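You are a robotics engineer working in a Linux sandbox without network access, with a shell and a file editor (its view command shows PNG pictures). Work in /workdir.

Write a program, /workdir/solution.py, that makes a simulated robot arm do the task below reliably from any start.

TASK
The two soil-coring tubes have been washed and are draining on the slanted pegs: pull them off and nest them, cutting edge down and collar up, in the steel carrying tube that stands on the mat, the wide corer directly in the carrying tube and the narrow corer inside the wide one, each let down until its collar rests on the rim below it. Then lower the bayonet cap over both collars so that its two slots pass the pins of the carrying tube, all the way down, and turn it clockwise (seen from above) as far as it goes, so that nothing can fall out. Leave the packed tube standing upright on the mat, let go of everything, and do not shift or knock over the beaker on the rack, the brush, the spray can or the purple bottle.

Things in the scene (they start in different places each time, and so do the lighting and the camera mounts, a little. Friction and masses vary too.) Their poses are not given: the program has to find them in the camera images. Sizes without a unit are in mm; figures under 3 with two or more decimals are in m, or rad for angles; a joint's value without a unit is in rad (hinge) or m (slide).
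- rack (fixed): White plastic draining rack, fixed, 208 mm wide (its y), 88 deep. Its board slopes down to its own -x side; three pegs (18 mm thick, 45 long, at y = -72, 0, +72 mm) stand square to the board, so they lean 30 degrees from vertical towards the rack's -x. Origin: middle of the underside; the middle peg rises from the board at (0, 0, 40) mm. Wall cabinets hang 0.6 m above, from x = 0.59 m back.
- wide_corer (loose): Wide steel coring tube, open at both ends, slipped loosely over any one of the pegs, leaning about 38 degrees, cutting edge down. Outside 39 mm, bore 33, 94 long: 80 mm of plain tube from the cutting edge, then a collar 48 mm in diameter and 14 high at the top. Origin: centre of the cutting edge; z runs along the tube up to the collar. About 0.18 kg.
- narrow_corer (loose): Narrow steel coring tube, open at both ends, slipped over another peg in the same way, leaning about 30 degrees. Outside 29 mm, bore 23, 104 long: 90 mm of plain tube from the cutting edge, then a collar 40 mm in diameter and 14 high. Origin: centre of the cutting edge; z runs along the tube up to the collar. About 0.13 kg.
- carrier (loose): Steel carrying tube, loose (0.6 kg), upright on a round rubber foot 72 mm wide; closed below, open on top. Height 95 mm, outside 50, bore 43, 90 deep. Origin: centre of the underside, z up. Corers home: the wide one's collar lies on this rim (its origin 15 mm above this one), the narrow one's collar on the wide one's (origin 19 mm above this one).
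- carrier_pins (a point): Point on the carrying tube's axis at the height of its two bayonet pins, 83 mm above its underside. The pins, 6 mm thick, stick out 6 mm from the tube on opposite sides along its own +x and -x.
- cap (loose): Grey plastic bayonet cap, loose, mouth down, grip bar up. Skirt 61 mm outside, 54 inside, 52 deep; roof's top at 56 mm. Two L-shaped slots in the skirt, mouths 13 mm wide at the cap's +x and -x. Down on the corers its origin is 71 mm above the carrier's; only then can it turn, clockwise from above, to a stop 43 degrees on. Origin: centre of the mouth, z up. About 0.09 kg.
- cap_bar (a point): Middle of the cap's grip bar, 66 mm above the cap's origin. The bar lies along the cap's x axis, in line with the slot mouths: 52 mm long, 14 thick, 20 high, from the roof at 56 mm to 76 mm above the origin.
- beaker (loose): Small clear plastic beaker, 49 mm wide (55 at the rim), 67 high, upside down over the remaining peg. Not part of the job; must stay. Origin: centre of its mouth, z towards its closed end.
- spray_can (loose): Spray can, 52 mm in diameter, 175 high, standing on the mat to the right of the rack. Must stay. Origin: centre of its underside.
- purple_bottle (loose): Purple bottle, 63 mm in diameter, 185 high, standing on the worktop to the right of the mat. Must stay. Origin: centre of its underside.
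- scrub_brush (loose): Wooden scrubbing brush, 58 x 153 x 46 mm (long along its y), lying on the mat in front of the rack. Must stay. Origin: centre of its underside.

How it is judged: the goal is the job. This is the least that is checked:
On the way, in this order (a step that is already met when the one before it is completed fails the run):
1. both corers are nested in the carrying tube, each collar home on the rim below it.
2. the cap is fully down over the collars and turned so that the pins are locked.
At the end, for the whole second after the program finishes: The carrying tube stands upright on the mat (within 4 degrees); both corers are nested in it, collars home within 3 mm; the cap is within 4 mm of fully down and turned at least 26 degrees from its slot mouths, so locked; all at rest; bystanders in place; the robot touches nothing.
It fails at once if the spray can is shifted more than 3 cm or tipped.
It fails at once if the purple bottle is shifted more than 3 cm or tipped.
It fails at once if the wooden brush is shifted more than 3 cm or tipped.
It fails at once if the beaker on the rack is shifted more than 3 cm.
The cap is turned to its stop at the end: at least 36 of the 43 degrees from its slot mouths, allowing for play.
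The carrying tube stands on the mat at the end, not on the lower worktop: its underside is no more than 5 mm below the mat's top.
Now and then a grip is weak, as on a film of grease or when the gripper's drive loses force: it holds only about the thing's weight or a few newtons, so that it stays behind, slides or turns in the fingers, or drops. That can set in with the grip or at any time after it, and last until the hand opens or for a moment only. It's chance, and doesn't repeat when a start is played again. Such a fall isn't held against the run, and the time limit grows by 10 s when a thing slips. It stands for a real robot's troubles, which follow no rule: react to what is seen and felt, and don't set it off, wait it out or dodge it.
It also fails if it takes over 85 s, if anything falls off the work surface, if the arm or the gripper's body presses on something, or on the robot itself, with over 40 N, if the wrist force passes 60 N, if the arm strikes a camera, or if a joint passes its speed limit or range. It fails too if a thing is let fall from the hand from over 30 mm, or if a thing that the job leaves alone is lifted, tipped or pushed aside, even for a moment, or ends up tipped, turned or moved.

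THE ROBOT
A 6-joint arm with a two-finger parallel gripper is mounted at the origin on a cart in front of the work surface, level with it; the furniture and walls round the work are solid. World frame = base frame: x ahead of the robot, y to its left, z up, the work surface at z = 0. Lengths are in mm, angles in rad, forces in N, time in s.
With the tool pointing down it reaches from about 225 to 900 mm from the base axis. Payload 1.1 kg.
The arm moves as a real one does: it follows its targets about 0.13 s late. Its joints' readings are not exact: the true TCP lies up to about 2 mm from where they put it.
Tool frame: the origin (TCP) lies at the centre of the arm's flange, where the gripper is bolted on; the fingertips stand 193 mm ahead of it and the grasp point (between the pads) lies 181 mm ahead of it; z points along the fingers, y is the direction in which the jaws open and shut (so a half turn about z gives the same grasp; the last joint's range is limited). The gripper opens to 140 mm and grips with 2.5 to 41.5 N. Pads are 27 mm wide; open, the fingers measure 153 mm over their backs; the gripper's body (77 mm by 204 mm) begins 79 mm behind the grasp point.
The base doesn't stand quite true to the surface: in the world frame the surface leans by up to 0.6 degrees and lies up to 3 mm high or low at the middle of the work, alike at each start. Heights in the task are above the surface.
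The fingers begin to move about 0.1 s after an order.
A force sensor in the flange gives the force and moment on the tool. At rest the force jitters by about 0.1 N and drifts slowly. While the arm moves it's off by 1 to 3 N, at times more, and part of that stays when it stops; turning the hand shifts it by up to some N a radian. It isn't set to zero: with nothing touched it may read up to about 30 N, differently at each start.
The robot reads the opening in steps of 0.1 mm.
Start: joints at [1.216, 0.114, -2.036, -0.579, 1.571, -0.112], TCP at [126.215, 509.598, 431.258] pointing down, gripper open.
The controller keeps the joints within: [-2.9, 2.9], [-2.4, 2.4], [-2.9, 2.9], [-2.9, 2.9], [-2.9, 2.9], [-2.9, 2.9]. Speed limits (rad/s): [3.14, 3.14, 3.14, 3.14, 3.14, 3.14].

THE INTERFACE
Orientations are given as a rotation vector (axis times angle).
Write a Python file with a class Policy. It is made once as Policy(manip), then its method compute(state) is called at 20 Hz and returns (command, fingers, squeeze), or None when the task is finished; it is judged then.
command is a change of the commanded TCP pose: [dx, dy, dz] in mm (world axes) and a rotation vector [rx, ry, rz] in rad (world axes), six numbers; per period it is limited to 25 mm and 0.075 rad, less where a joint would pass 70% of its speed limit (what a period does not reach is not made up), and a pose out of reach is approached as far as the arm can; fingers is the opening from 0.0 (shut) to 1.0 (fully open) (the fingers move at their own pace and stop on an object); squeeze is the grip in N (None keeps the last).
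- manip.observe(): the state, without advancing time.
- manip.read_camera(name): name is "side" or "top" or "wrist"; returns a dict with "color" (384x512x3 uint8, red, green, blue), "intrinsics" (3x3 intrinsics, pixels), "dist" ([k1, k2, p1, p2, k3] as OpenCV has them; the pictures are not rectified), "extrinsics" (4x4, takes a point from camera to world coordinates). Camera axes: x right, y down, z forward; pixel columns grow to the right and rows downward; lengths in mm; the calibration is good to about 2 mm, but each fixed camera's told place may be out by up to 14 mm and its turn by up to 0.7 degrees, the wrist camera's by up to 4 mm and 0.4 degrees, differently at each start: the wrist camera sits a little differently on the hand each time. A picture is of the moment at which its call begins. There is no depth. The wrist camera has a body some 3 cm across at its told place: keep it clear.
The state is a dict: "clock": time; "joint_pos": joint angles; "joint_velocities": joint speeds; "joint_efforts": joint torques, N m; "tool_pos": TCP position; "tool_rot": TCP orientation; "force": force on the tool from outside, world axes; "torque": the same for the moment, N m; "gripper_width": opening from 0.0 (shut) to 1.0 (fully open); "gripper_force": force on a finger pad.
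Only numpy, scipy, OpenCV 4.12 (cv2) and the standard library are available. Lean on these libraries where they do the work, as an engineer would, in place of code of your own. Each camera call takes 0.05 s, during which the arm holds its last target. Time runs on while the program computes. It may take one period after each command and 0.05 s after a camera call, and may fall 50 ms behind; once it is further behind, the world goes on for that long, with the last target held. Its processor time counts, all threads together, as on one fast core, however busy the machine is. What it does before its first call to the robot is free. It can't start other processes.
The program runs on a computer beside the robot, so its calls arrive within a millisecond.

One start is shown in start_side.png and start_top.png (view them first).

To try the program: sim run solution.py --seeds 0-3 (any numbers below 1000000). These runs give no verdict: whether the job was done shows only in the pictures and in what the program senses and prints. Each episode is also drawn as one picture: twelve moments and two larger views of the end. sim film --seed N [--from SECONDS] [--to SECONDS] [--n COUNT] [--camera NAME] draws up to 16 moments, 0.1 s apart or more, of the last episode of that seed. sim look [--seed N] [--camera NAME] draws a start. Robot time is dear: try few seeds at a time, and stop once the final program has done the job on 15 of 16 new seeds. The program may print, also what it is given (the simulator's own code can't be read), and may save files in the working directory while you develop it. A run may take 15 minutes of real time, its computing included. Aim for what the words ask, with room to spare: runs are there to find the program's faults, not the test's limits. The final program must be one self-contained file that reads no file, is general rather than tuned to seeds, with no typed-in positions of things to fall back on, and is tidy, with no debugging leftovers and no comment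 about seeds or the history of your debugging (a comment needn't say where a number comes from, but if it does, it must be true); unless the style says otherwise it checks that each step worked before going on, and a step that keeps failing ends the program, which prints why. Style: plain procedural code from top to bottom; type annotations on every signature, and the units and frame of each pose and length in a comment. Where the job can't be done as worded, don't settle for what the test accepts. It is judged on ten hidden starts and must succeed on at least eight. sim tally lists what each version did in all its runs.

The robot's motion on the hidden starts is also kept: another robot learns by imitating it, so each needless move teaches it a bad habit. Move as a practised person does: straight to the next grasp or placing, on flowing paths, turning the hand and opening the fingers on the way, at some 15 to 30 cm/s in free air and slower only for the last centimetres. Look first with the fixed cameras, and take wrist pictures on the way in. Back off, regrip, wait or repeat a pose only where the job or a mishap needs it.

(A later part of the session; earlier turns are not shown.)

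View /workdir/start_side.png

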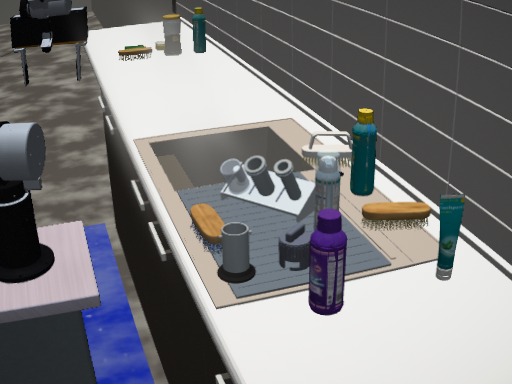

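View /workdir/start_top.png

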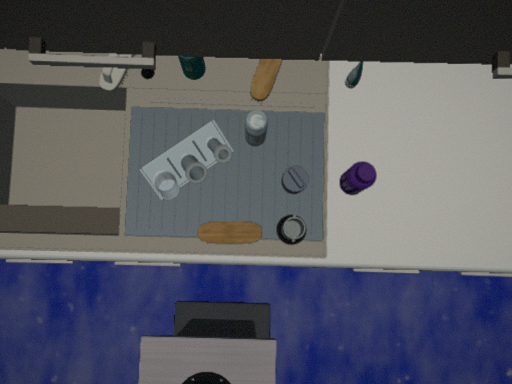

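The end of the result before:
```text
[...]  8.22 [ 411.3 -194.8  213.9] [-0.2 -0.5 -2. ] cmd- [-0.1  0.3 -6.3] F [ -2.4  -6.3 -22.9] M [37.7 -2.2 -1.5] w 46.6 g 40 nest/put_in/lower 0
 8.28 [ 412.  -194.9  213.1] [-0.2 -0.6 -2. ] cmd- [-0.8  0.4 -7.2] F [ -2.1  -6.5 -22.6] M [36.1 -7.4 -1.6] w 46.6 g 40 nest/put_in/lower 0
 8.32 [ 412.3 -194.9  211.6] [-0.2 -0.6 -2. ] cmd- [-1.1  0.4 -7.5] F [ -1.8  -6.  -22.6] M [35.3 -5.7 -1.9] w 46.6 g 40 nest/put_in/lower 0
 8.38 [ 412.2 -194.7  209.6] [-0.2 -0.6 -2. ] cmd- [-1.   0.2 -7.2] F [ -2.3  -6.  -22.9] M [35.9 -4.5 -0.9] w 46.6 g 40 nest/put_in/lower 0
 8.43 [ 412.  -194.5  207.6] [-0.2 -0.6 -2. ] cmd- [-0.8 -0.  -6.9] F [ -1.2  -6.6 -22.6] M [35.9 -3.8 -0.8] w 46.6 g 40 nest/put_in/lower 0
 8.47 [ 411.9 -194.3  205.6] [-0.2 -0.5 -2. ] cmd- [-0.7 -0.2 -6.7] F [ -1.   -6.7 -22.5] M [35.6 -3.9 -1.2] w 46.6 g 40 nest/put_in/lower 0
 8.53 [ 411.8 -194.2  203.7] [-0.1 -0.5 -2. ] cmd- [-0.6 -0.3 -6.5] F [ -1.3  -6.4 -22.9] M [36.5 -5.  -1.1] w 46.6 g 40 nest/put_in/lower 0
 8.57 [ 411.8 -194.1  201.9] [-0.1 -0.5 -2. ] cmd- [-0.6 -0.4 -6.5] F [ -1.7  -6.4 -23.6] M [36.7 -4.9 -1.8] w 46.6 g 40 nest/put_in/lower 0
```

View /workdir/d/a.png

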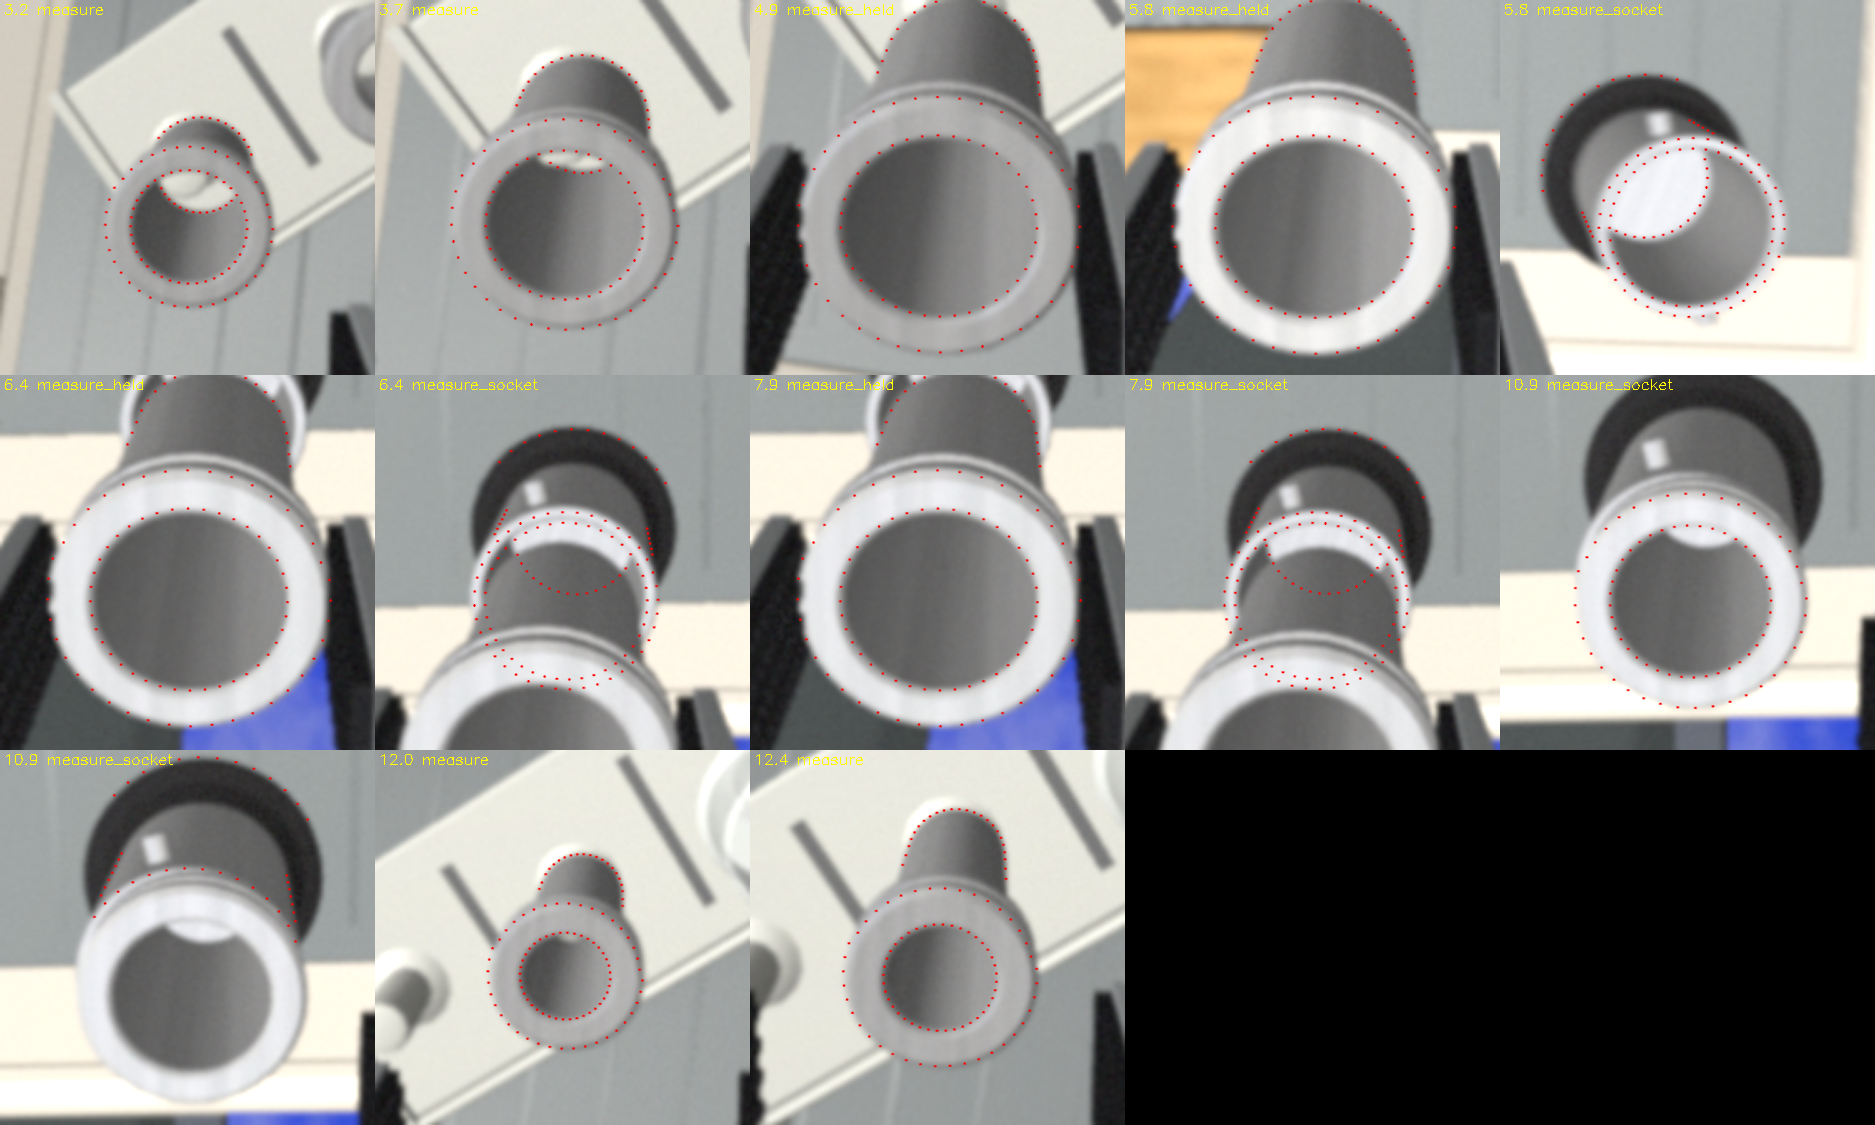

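```bash
cd /workdir; python3 an.py ticks 2 6.3 7.45 | cut -c1-130; echo; python3 an.py ticks 3 7.1 8.4| cut -c1-130; echo;  python3 an.py ticks 3 14.8 18| cut -c1-130; python3 an.py fits 3 6 23 >/dev/null
```

View /workdir/d/a.png

```text
 6.33 [ 409.6 -192.8  214.3] [-0.1 -1.  -1.9] cmd- [-0.3 -2.2 -0.1] F [ -1.6  -6.3 -23.1] M [33.3 -2.8 -1.7] w 46.6 g 40 nest/put_
 6.38 [ 409.6 -193.3  214.4] [-0.2 -1.  -1.9] cmd- [ 0.1 -2.3 -0. ] F [ -1.8  -5.9 -23.1] M [34.9 -3.7 -1.4] w 46.6 g 40 nest/put_
 6.47 [ 409.7 -193.7  214.7] [-0.2 -1.  -1.9] cmd- [ 0.2 -2.3 -0.2] F [ -1.9  -5.9 -22.9] M [37.8 -4.2 -1.7] w 46.6 g 40 nest/put_
 6.53 [ 409.8 -193.9  214.9] [-0.2 -0.9 -1.9] cmd- [ 0.1 -2.  -1.5] F [ -1.9  -6.3 -23.2] M [37.3 -2.6 -1.4] w 46.6 g 40 nest/put_
 6.58 [ 410.  -194.4  215. ] [-0.2 -0.8 -1.9] cmd- [-0.1 -1.6 -3.4] F [ -1.7  -6.3 -23.6] M [37.4 -2.9 -1.4] w 46.6 g 40 nest/put_
 6.62 [ 410.4 -194.9  215. ] [-0.3 -0.8 -1.9] cmd- [-0.5 -1.1 -5.2] F [ -1.9  -6.5 -22.4] M [34.3 -5.7 -1.2] w 46.6 g 40 nest/put_
 6.67 [ 410.5 -195.   214.2] [-0.2 -0.7 -1.9] cmd- [-0.6 -0.9 -6.2] F [ -2.3  -5.8 -23.4] M [37.3 -3.5 -0.8] w 46.6 g 40 nest/put_
 6.72 [ 410.9 -195.4  213.2] [-0.2 -0.7 -1.9] cmd- [-1.  -0.6 -6.9] F [ -1.6  -5.4 -23.1] M [37.1 -4.8 -3.1] w 46.6 g 40 nest/put_
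 6.78 [ 411.3 -195.6  211.9] [-0.3 -0.7 -1.9] cmd- [-1.3 -0.3 -7.4] F [ -1.5  -5.6 -22.8] M [35.5 -6.8 -1.7] w 46.6 g 40 nest/put_
 6.83 [ 411.2 -195.6  210.1] [-0.3 -0.7 -1.9] cmd- [-1.3 -0.3 -7.3] F [ -1.3  -6.1 -22.1] M [35.  -4.7 -2.4] w 46.6 g 40 nest/put_
 6.88 [ 411.  -195.5  208. ] [-0.2 -0.6 -1.9] cmd- [-1.1 -0.5 -7. ] F [ -1.6  -6.3 -21.6] M [35.4 -4.6 -2.2] w 46.6 g 40 nest/put_
 6.92 [ 410.8 -195.4  206. ] [-0.2 -0.6 -2. ] cmd- [-0.9 -0.5 -6.7] F [ -1.5  -5.8 -21.9] M [36.2 -3.8 -0.8] w 46.6 g 40 nest/put_
 6.97 [ 410.7 -195.4  204.1] [-0.2 -0.6 -2. ] cmd- [-0.8 -0.5 -6.6] F [ -2.3  -6.4 -22.8] M [35.5 -4.7 -1.7] w 46.6 g 40 nest/put_
 7.03 [ 410.6 -195.5  202.3] [-0.2 -0.6 -2. ] cmd- [-0.7 -0.5 -6.5] F [ -1.7  -5.5 -22.8] M [35.7 -4.3 -2.6] w 46.6 g 40 nest/put_
 7.08 [ 410.6 -195.5  200.6] [-0.2 -0.6 -2. ] cmd- [-0.7 -0.5 -6.5] F [ -1.6  -5.9 -22.8] M [36.5 -4.4 -2.1] w 46.6 g 40 nest/put_
 7.12 [ 410.6 -195.5  198.8] [-0.2 -0.6 -2. ] cmd- [-0.7 -0.5 -7.8] F [ -1.3  -6.  -22.5] M [35.8 -4.4 -2.4] w 46.6 g 40 nest/put_
 7.17 [ 410.6 -195.5  197.1] [-0.2 -0.6 -2. ] cmd- [ -0.7  -0.5 -10.3] F [ -1.5  -5.7 -22.6] M [35.7 -4.5 -0.7] w 46.6 g 40 nest/p
 7.22 [ 410.7 -195.6  195.2] [-0.2 -0.6 -2. ] cmd- [ -0.8  -0.4 -13.9] F [ -2.2  -5.9 -22.4] M [36.2 -4.5 -1.6] w 46.6 g 40 nest/p
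 7.28 [ 410.9 -195.7  192.8] [-0.3 -0.7 -2. ] cmd- [-1.  -0.3 -0.3] F [ -4.1  -5.2 -15. ] M [60.2 25.4 -1.4] w 46.6 g 40 nest/put_
 7.33 [ 411.9 -196.3  190.4] [-0.4 -0.9 -2. ] cmd- [-2.   0.3  3.2] F [ -2.9  -5.2 -22.8] M [73.9  7.5 -1.3] w 46.6 g 40 nest/put_
 7.38 [ 410.2 -195.3  187. ] [-0.2 -0.5 -2. ] cmd- [-0.3 -0.7  9.5] F [ -2.2  -5.1 -24.8] M [45.3 -4.5 -0.7] w 46.6 g 40 nest/put_
 7.42 [ 409.1 -194.6  187.2] [-0.  -0.2 -2. ] cmd- [ 0.8 -1.4 13.2] F [ -2.5  -6.3 -24.3] M [40.5 -0.6 -2.3] w 46.6 g 40 nest/put_

 7.13 [ 528.5 -234.5  215.6] [ -0.6  -0.9 -58.1] cmd- [ 0.3 -1.9 -1. ] F [ 6.4 -1.9 -2.1] M [-4.1 -5.3  3.9] w 46.7 g 40 nest/put_
 7.23 [ 528.7 -234.9  216. ] [ -0.6  -0.9 -58.2] cmd- [ 0.4 -2.1 -1.5] F [ 6.4 -2.  -1.6] M [-2.5 -5.4  4.9] w 46.7 g 40 nest/put_
 7.28 [ 528.7 -235.2  216. ] [ -0.6  -0.9 -58.2] cmd- [ 0.3 -1.8 -2.7] F [ 6.4 -2.  -1.5] M [-1.9 -6.1  3.9] w 46.7 g 40 nest/put_
 7.33 [ 528.9 -235.7  215.9] [ -0.6  -0.8 -58.3] cmd- [ 0.2 -1.3 -4.3] F [ 5.6 -1.9 -1.5] M [-2.3 -4.8  4.5] w 46.7 g 40 nest/put_
 7.38 [ 529.2 -236.3  215.6] [ -0.6  -0.8 -58.3] cmd- [-0.1 -0.7 -5.8] F [ 6.1 -1.8 -1.5] M [-4.  -6.5  4.1] w 46.7 g 40 nest/put_
 7.43 [ 529.2 -236.6  214.6] [ -0.5  -0.7 -58.4] cmd- [-0.1 -0.4 -6.6] F [ 6.4 -1.5 -1.9] M [-3.5 -5.7  4. ] w 46.7 g 40 nest/put_
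 7.48 [ 529.4 -236.9  213.4] [ -0.5  -0.7 -58.4] cmd- [-0.4 -0.1 -7.1] F [ 6.1 -1.8 -1.6] M [-2.5 -5.3  4. ] w 46.7 g 40 nest/put_
 7.53 [ 529.9 -237.2  212.1] [ -0.6  -0.7 -58.4] cmd- [-0.8  0.2 -7.6] F [ 7.1 -2.1 -1.5] M [-4.8 -8.1  4. ] w 46.7 g 40 nest/put_
 7.58 [ 529.9 -237.3  210.3] [ -0.6  -0.7 -58.4] cmd- [-0.9  0.3 -7.6] F [ 6.6 -2.2 -1.6] M [-4.3 -7.4  4.3] w 46.7 g 40 nest/put_
 7.63 [ 529.7 -237.2  208.3] [ -0.5  -0.7 -58.4] cmd- [-0.7  0.2 -7.3] F [ 6.8 -1.5 -1.7] M [-3.6 -6.9  4.2] w 46.7 g 40 nest/put_
 7.68 [ 529.6 -237.1  206.3] [ -0.5  -0.7 -58.4] cmd- [-0.5  0.1 -7.1] F [ 5.7 -1.7 -1.1] M [-2.6 -5.7  4.9] w 46.7 g 40 nest/put_
 7.73 [ 529.5 -237.1  204.4] [ -0.5  -0.6 -58.4] cmd- [-0.4  0.1 -6.9] F [ 6.5 -2.3 -1.2] M [-3.  -5.4  4.5] w 46.7 g 40 nest/put_
 7.78 [ 529.4 -237.1  202.6] [ -0.5  -0.6 -58.4] cmd- [-0.4  0.1 -6.8] F [ 6.  -2.3 -1.6] M [-3.4 -6.6  4.4] w 46.7 g 40 nest/put_
 7.83 [ 529.4 -237.   200.8] [ -0.5  -0.6 -58.4] cmd- [-0.3  0.  -6.8] F [ 6.5 -2.3 -1.6] M [-3.4 -6.1  4.8] w 46.7 g 40 nest/put_
 7.88 [ 529.4 -237.   199.1] [ -0.5  -0.6 -58.4] cmd- [-0.3  0.  -8.1] F [ 6.3 -2.2 -0.7] M [-4.1 -6.7  4.5] w 46.7 g 40 nest/put_
 7.93 [ 529.4 -237.   197.3] [ -0.5  -0.6 -58.4] cmd- [ -0.3   0.  -10.6] F [ 6.1 -1.8 -0.9] M [-3.6 -6.   4.8] w 46.7 g 40 nest/p
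 7.98 [ 529.5 -237.1  195.5] [ -0.5  -0.7 -58.4] cmd- [ -0.5   0.1 -14.3] F [ 5.6 -1.7 -1.2] M [ 1.7 -3.1  5.2] w 46.7 g 40 nest/p
 8.03 [ 529.7 -237.2  193. ] [ -0.6  -0.7 -58.4] cmd- [ -0.6   0.2 -17.2] F [ 6.1 -2.3 -0.8] M [-1.5 -6.5  5. ] w 46.7 g 40 nest/p
 8.08 [ 530.  -237.4  189.8] [ -0.6  -0.8 -58.4] cmd- [-1.   0.4 -1.5] F [ 6.7 -0.7  2.9] M [12.5 -4.7  4.5] w 47.2 g 18 nest/put_
 8.13 [ 531.6 -238.9  187.9] [ -0.9  -1.1 -58.4] cmd- [-2.6  1.9  1.5] F [ 0.2 -0.8 21.8] M [ 10.6 130.5  -5.6] w 46.9 g 40 nest/p
 8.18 [ 531.2 -238.5  185.7] [ -0.8  -1.  -58.4] cmd- [-2.2  1.5  6.6] F [ 5.8 -2.8 -3.4] M [4.4 1.4 4.6] w 46.9 g 40 nest/put_in/
 8.23 [ 529.  -237.   184.4] [ -0.4  -0.5 -58.4] cmd- [ 0.1 -0.  11.9] F [ 6.5 -1.2 -3.8] M [ 15.2 -34.9   5. ] w 46.9 g 40 nest/p
 8.28 [ 528.4 -236.5  186. ] [ -0.4  -0.4 -58.4] cmd- [ 0.7 -0.5 15. ] F [ 7.1 -1.1 -2.4] M [  6.6 -33.6   4.8] w 46.9 g 40 nest/p
 8.33 [ 528.3 -236.4  189.1] [ -0.4  -0.4 -58.4] cmd- [ 0.8 -0.6 16.6] F [ 7.2 -1.8 -2.5] M [  0.8 -21.5   4.4] w 46.9 g 40 nest/p
 8.38 [ 528.2 -236.6  193.3] [ -0.4  -0.4 -58.4] cmd- [ 0.8 -0.4 16.6] F [ 5.7 -2.4 -1.1] M [-2.9 -6.6  4. ] w 46.9 g 40 nest/put_

14.83 [ 521.5 -129.1  226.6] [ 13.5 -12.3 -47.7] cmd- [  2.6 -45.5   6.6] F [ 4.9 -2.9 -0.5] M [-26.8  13.7   2.3] w 38.6 g 40 nes
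14.88 [ 522.4 -141.9  229.7] [ 11.9 -11.  -47.6] cmd- [  2.8 -44.5   5. ] F [ 5.  -2.   0.1] M [-23.8  12.    1.7] w 38.6 g 40 nes
14.93 [ 523.4 -154.6  232.2] [ 10.3  -9.7 -47.5] cmd- [  2.9 -42.8   3.5] F [ 5.  -2.3 -0.1] M [-22.5   8.5   1.9] w 38.6 g 40 nes
14.98 [ 524.4 -167.   234.1] [  8.8  -8.5 -47.4] cmd- [  2.8 -40.4   2.2] F [ 6.6 -1.6 -0.8] M [-21.8   6.5   2.6] w 38.6 g 40 nes
15.08 [ 526.7 -187.9  236.9] [  6.3  -6.3 -47.3] cmd- [  1.9 -35.8  -0.1] F [ 6.2 -3.2 -0.2] M [-21.1  -2.9   1. ] w 38.6 g 40 nes
15.13 [ 527.1 -195.2  237.3] [  5.3  -5.5 -47.2] cmd- [  2.  -34.5  -0.6] F [ 6.3  0.2 -0.2] M [-7.   1.8  3. ] w 38.6 g 40 nest/p
15.18 [ 527.1 -204.4  237.5] [  4.1  -4.4 -47.1] cmd- [  2.3 -29.9  -0.9] F [ 6.5 -0.2  0.2] M [-7.3  5.8  3.9] w 38.6 g 40 nest/p
15.23 [ 528.2 -214.5  238. ] [  2.9  -3.3 -47. ] cmd- [  1.4 -22.5  -1.5] F [ 4.7 -3.1 -1.3] M [-16.8  -3.7   2.9] w 38.6 g 40 nes
15.28 [ 529.4 -222.9  238.4] [  1.9  -2.5 -47. ] cmd- [  0.2 -15.   -2. ] F [ 5.8 -2.9 -1. ] M [-15.9  -7.2   2.9] w 38.6 g 40 nes
15.33 [ 530.1 -229.   238.3] [  1.2  -1.9 -46.9] cmd- [-0.4 -8.9 -1.8] F [ 6.9 -2.1 -1.5] M [-14.1  -7.4   2.6] w 38.6 g 40 nest/p
15.38 [ 530.2 -232.9  237.9] [  0.7  -1.5 -46.9] cmd- [-0.6 -5.  -1.5] F [ 7.4 -1.8 -0.8] M [-11.4  -7.5   3.3] w 38.6 g 40 nest/p
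15.43 [ 530.1 -235.1  237.5] [  0.5  -1.2 -46.9] cmd- [-0.5 -2.8 -1.1] F [ 6.6 -2.1 -1. ] M [-9.6 -7.2  2.8] w 38.6 g 40 nest/put_
15.48 [ 529.9 -236.2  237.3] [  0.4  -1.  -46.9] cmd- [-0.3 -1.8 -0.9] F [ 6.7 -1.7 -1.2] M [-5.8 -6.5  4.5] w 38.6 g 40 nest/put_
15.53 [ 529.8 -236.7  237.3] [  0.3  -1.  -46.9] cmd- [-0.1 -1.5 -0.7] F [ 6.8 -2.  -1.2] M [-4.6 -5.6  3.4] w 38.6 g 40 nest/put_
15.63 [ 529.8 -237.1  237.4] [  0.2  -0.9 -46.9] cmd- [ 0.3 -2.2 -0.3] F [ 6.7 -1.6 -0.7] M [-4.5 -7.2  4. ] w 38.6 g 40 nest/put_
15.68 [ 529.7 -237.3  237.4] [  0.3  -0.8 -46.8] cmd- [ 0.6 -2.7  0. ] F [ 6.6 -1.3 -1. ] M [-1.9 -6.7  4.2] w 38.6 g 40 nest/put_
15.73 [ 529.5 -237.3  237.3] [  0.7  -0.4 -46.8] cmd- [ 1.  -3.   0.3] F [ 6.9 -1.5 -1.2] M [-1.5 -5.8  4. ] w 38.6 g 40 nest/put_
15.78 [ 529.6 -238.   237.5] [  1.3   0.2 -46.8] cmd- [ 0.9 -2.3  0.1] F [ 6.8 -1.6 -1.3] M [-3.9 -7.3  4.5] w 38.6 g 40 nest/put_
15.83 [ 530.2 -239.1  238.1] [  1.8   0.6 -46.9] cmd- [ 0.2 -1.3 -1.7] F [ 6.7 -2.1 -1.4] M [ -8.5 -11.1   3.2] w 38.6 g 40 nest/p
15.88 [ 530.8 -240.   238.6] [  2.2   0.9 -46.9] cmd- [-0.4 -0.4 -3.9] F [ 6.6 -2.2 -1.1] M [-10.7 -11.3   3.6] w 38.6 g 40 nest/p
15.93 [ 531.1 -240.4  238.5] [  2.4   1.1 -46.9] cmd- [-0.7  0.1 -5.7] F [ 6.3 -2.1 -0.3] M [ -9.5 -11.7   3. ] w 38.6 g 40 nest/p
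15.98 [ 531.1 -240.5  237.8] [  2.5   1.2 -46.9] cmd- [-0.7  0.2 -6.6] F [ 6.8 -2.7 -0.7] M [-8.4 -9.9  3.6] w 38.6 g 40 nest/put_
16.03 [ 531.1 -240.5  236.6] [  2.6   1.2 -46.9] cmd- [-0.6  0.1 -7.2] F [ 5.9 -2.2 -1.1] M [ -9.8 -10.    2.5] w 38.6 g 40 nest/p
16.08 [ 531.  -240.4  235. ] [  2.6   1.3 -46.9] cmd- [-0.6  0.1 -7.4] F [ 6.1 -1.5 -1.9] M [ -8.8 -10.7   3.3] w 38.6 g 40 nest/p
16.13 [ 531.  -240.4  233.3] [  2.6   1.3 -46.9] cmd- [-0.6  0.  -7.4] F [ 6.4 -2.  -0.9] M [ -9.4 -11.3   4.9] w 38.6 g 40 nest/p
16.18 [ 530.9 -240.3  231.3] [  2.7   1.3 -46.9] cmd- [-0.5 -0.  -7.2] F [ 6.8 -2.6 -0.8] M [ -9.6 -11.7   3.1] w 38.6 g 40 nest/p
16.23 [ 530.8 -240.3  229.4] [  2.7   1.3 -46.9] cmd- [-0.4 -0.1 -7. ] F [ 7.3 -2.3  0.1] M [ -8.6 -10.4   3.3] w 38.6 g 40 nest/p
16.28 [ 530.8 -240.2  227.5] [  2.7   1.3 -46.9] cmd- [-0.3 -0.1 -6.9] F [ 6.8 -2.1 -0.2] M [ -9.3 -10.4   2.8] w 38.6 g 40 nest/p
16.33 [ 530.8 -240.2  225.7] [  2.7   1.3 -46.9] cmd- [-0.3 -0.1 -6.8] F [ 6.8 -2.1 -0.7] M [ -8.6 -11.6   3.5] w 38.6 g 40 nest/p
16.38 [ 530.8 -240.2  223.9] [  2.7   1.3 -46.9] cmd- [-0.3 -0.1 -8. ] F [ 6.5 -2.  -0.7] M [ -8.7 -10.7   3.1] w 38.6 g 40 nest/p
16.43 [ 530.8 -240.3  222.1] [  2.7   1.3 -46.9] cmd- [ -0.3  -0.1 -10.5] F [ 5.6 -1.6 -0.2] M [ -9.2 -10.2   2.8] w 38.6 g 40 nes
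16.48 [ 530.9 -240.3  220.3] [  2.7   1.3 -46.9] cmd- [ -0.4  -0.  -14.1] F [ 6.5 -1.9 -0.8] M [-9.3 -9.8  4.1] w 38.6 g 40 nest/p
16.53 [ 531.1 -240.4  217.8] [  2.6   1.3 -46.9] cmd- [ -0.6   0.1 -17.1] F [ 6.3 -1.9 -0.5] M [ -8.5 -10.9   2. ] w 38.6 g 40 nes
16.58 [ 531.2 -240.5  214.2] [  2.6   1.2 -46.9] cmd- [ -0.7   0.2 -19.1] F [ 6.  -1.5 -0.1] M [ -8.8 -10.9   3.9] w 38.6 g 40 nes
16.63 [ 531.2 -240.5  209.5] [  2.6   1.2 -46.9] cmd- [ -0.7   0.2 -19.9] F [ 5.6 -1.8  0.2] M [ -9.3 -10.4   3.4] w 38.6 g 40 nes
16.68 [ 531.  -240.4  204. ] [  2.6   1.3 -46.9] cmd- [ -0.5   0.1 -19.9] F [ 6.7 -2.3 -0.7] M [ -9.  -10.9   3.5] w 38.6 g 40 nes
16.73 [ 530.9 -240.3  198.2] [  2.7   1.3 -46.9] cmd- [ -0.4  -0.1 -19.6] F [ 6.9 -2.1 -1. ] M [ -3.5 -17.3   2.8] w 38.6 g 40 nes
16.78 [ 530.8 -240.2  192.5] [  2.7   1.3 -46.9] cmd- [ -0.4  -0.2 -19.4] F [ 7.4 -1.3 -1.1] M [ -1.7 -21.8   2.7] w 38.6 g 40 nes
16.83 [ 530.8 -240.2  187. ] [  2.7   1.3 -46.9] cmd- [ -0.4  -0.2 -19.4] F [ 7.7 -0.6 -1.6] M [ -2.6 -21.5   3.2] w 38.6 g 40 nes
16.88 [ 530.8 -240.2  181.5] [  2.7   1.3 -46.9] cmd- [ -0.4  -0.1 -19.4] F [ 6.7 -0.9 -1.5] M [ -2.3 -20.6   2.9] w 38.6 g 40 nes
16.93 [ 530.8 -240.2  176. ] [  2.7   1.3 -46.9] cmd- [ -0.4  -0.1 -19.4] F [ 6.7  0.  -0.2] M [ -0.6 -18.3   2.9] w 38.6 g 40 nes
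16.98 [ 530.8 -240.2  170.6] [  2.7   1.3 -46.9] cmd- [ -0.4  -0.1 -18.7] F [ 6.4 -1.8 -0.7] M [ -0.3 -17.6   2.3] w 38.6 g 40 nes
17.03 [ 530.8 -240.2  165.1] [  2.7   1.3 -46.9] cmd- [ -0.4  -0.1 -17. ] F [ 6.7 -1.1  0.3] M [  0.4 -15.9   2.6] w 38.6 g 40 nes
17.08 [ 530.8 -240.2  159.8] [  2.7   1.3 -46.9] cmd- [ -0.3  -0.2 -14.6] F [ 6.9 -0.4  0.1] M [ -0.9 -16.3   3.7] w 38.6 g 40 nes
17.13 [ 530.7 -240.1  154.8] [  2.7   1.4 -46.9] cmd- [ -0.2  -0.2 -12.1] F [ 6.7 -1.2 -1.6] M [  0.8 -16.7   3.6] w 38.6 g 40 nes
17.18 [ 530.6 -240.1  150.5] [  2.7   1.4 -46.9] cmd- [-0.1 -0.3 -9.8] F [ 7.2 -0.6 -1.5] M [ -1.1 -16.2   3.2] w 38.6 g 40 nest/p
17.23 [ 530.6 -240.1  147.1] [  2.7   1.4 -46.9] cmd- [-0.1 -0.3 -7.9] F [ 7.1 -1.9 -1.4] M [ -0.6 -16.9   2.8] w 38.6 g 40 nest/p
17.28 [ 530.6 -240.1  144.4] [  2.7   1.4 -46.9] cmd- [-0.2 -0.2 -6.5] F [ 6.8 -1.9 -2.1] M [ -0.9 -14.9   2.8] w 38.6 g 40 nest/p
17.33 [ 530.7 -240.2  142.4] [  2.7   1.4 -46.9] cmd- [-0.2 -0.2 -5.4] F [ 6.5 -1.7 -1.2] M [  0.1 -13.8   3.3] w 38.6 g 40 nest/p
17.38 [ 530.7 -240.2  140.8] [  2.7   1.3 -46.9] cmd- [-0.3 -0.1 -4.6] F [ 6.2 -1.7 -0.9] M [  0.4 -10.5   3.3] w 38.6 g 40 nest/p
17.43 [ 530.8 -240.3  139.5] [  2.7   1.3 -46.9] cmd- [-0.3 -0.1 -3.9] F [ 6.  -1.5 -0.8] M [ -0.1 -11.    3.6] w 38.6 g 40 nest/p
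17.48 [ 530.8 -240.3  138.5] [  2.7   1.3 -46.9] cmd- [-0.4 -0.  -3.5] F [ 6.5 -1.6 -1. ] M [  0.2 -10.3   3.5] w 38.6 g 40 nest/p
17.53 [ 530.9 -240.3  137.6] [  2.7   1.3 -46.9] cmd- [-0.4 -0.  -3.3] F [ 6.3 -1.7 -1. ] M [  0.3 -10.1   2.9] w 38.6 g 40 nest/p
17.58 [ 530.9 -240.3  136.9] [  2.7   1.3 -46.9] cmd- [-0.4 -0.  -3.2] F [ 6.3 -1.4 -0.9] M [ -0.2 -11.3   3.1] w 38.6 g 40 nest/p
17.63 [ 530.9 -240.3  136.3] [  2.7   1.3 -46.9] cmd- [-0.5  0.  -3.1] F [ 6.8 -1.7 -0.7] M [  0.4 -11.7   2.9] w 38.6 g 40 nest/p
17.68 [ 530.9 -240.4  135.7] [  2.7   1.3 -46.9] cmd- [-0.5  0.  -3.1] F [ 6.8 -1.4 -0.2] M [  0.2 -10.8   3.6] w 38.6 g 40 nest/p
17.73 [ 530.9 -240.4  135.1] [  2.7   1.3 -46.9] cmd- [-0.5  0.  -3.1] F [ 6.7 -1.1 -0.8] M [  0.3 -11.    3.8] w 38.6 g 40 nest/p
17.78 [ 530.9 -240.3  134.4] [  2.7   1.3 -46.9] cmd- [-0.5  0.  -3.1] F [ 6.7 -1.1 -0.7] M [ -0.2 -11.4   3.5] w 38.6 g 40 nest/p
17.83 [ 530.9 -240.3  133.8] [  2.7   1.3 -46.9] cmd- [-0.4  0.  -3. ] F [ 6.3 -1.  -0.6] M [ -0.2 -11.5   2.3] w 38.6 g 40 nest/p
17.88 [ 530.9 -240.3  133.1] [  2.7   1.3 -46.9] cmd- [-0.4 -0.  -3. ] F [ 6.6 -1.3 -1. ] M [  0.5 -10.5   2.7] w 38.6 g 40 nest/p
17.93 [ 530.9 -240.3  132.5] [  2.7   1.3 -46.9] cmd- [-0.4 -0.  -2.9] F [ 6.7 -1.3 -0.8] M [ -0.6 -11.2   3.4] w 38.6 g 40 nest/p
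17.98 [ 531.  -240.4  132. ] [  2.7   1.3 -46.9] cmd- [-0.5  0.1 -3. ] F [ 6.  -1.2  1.5] M [ 4.4 -2.3  3.8] w 38.6 g 40 nest/put_
```

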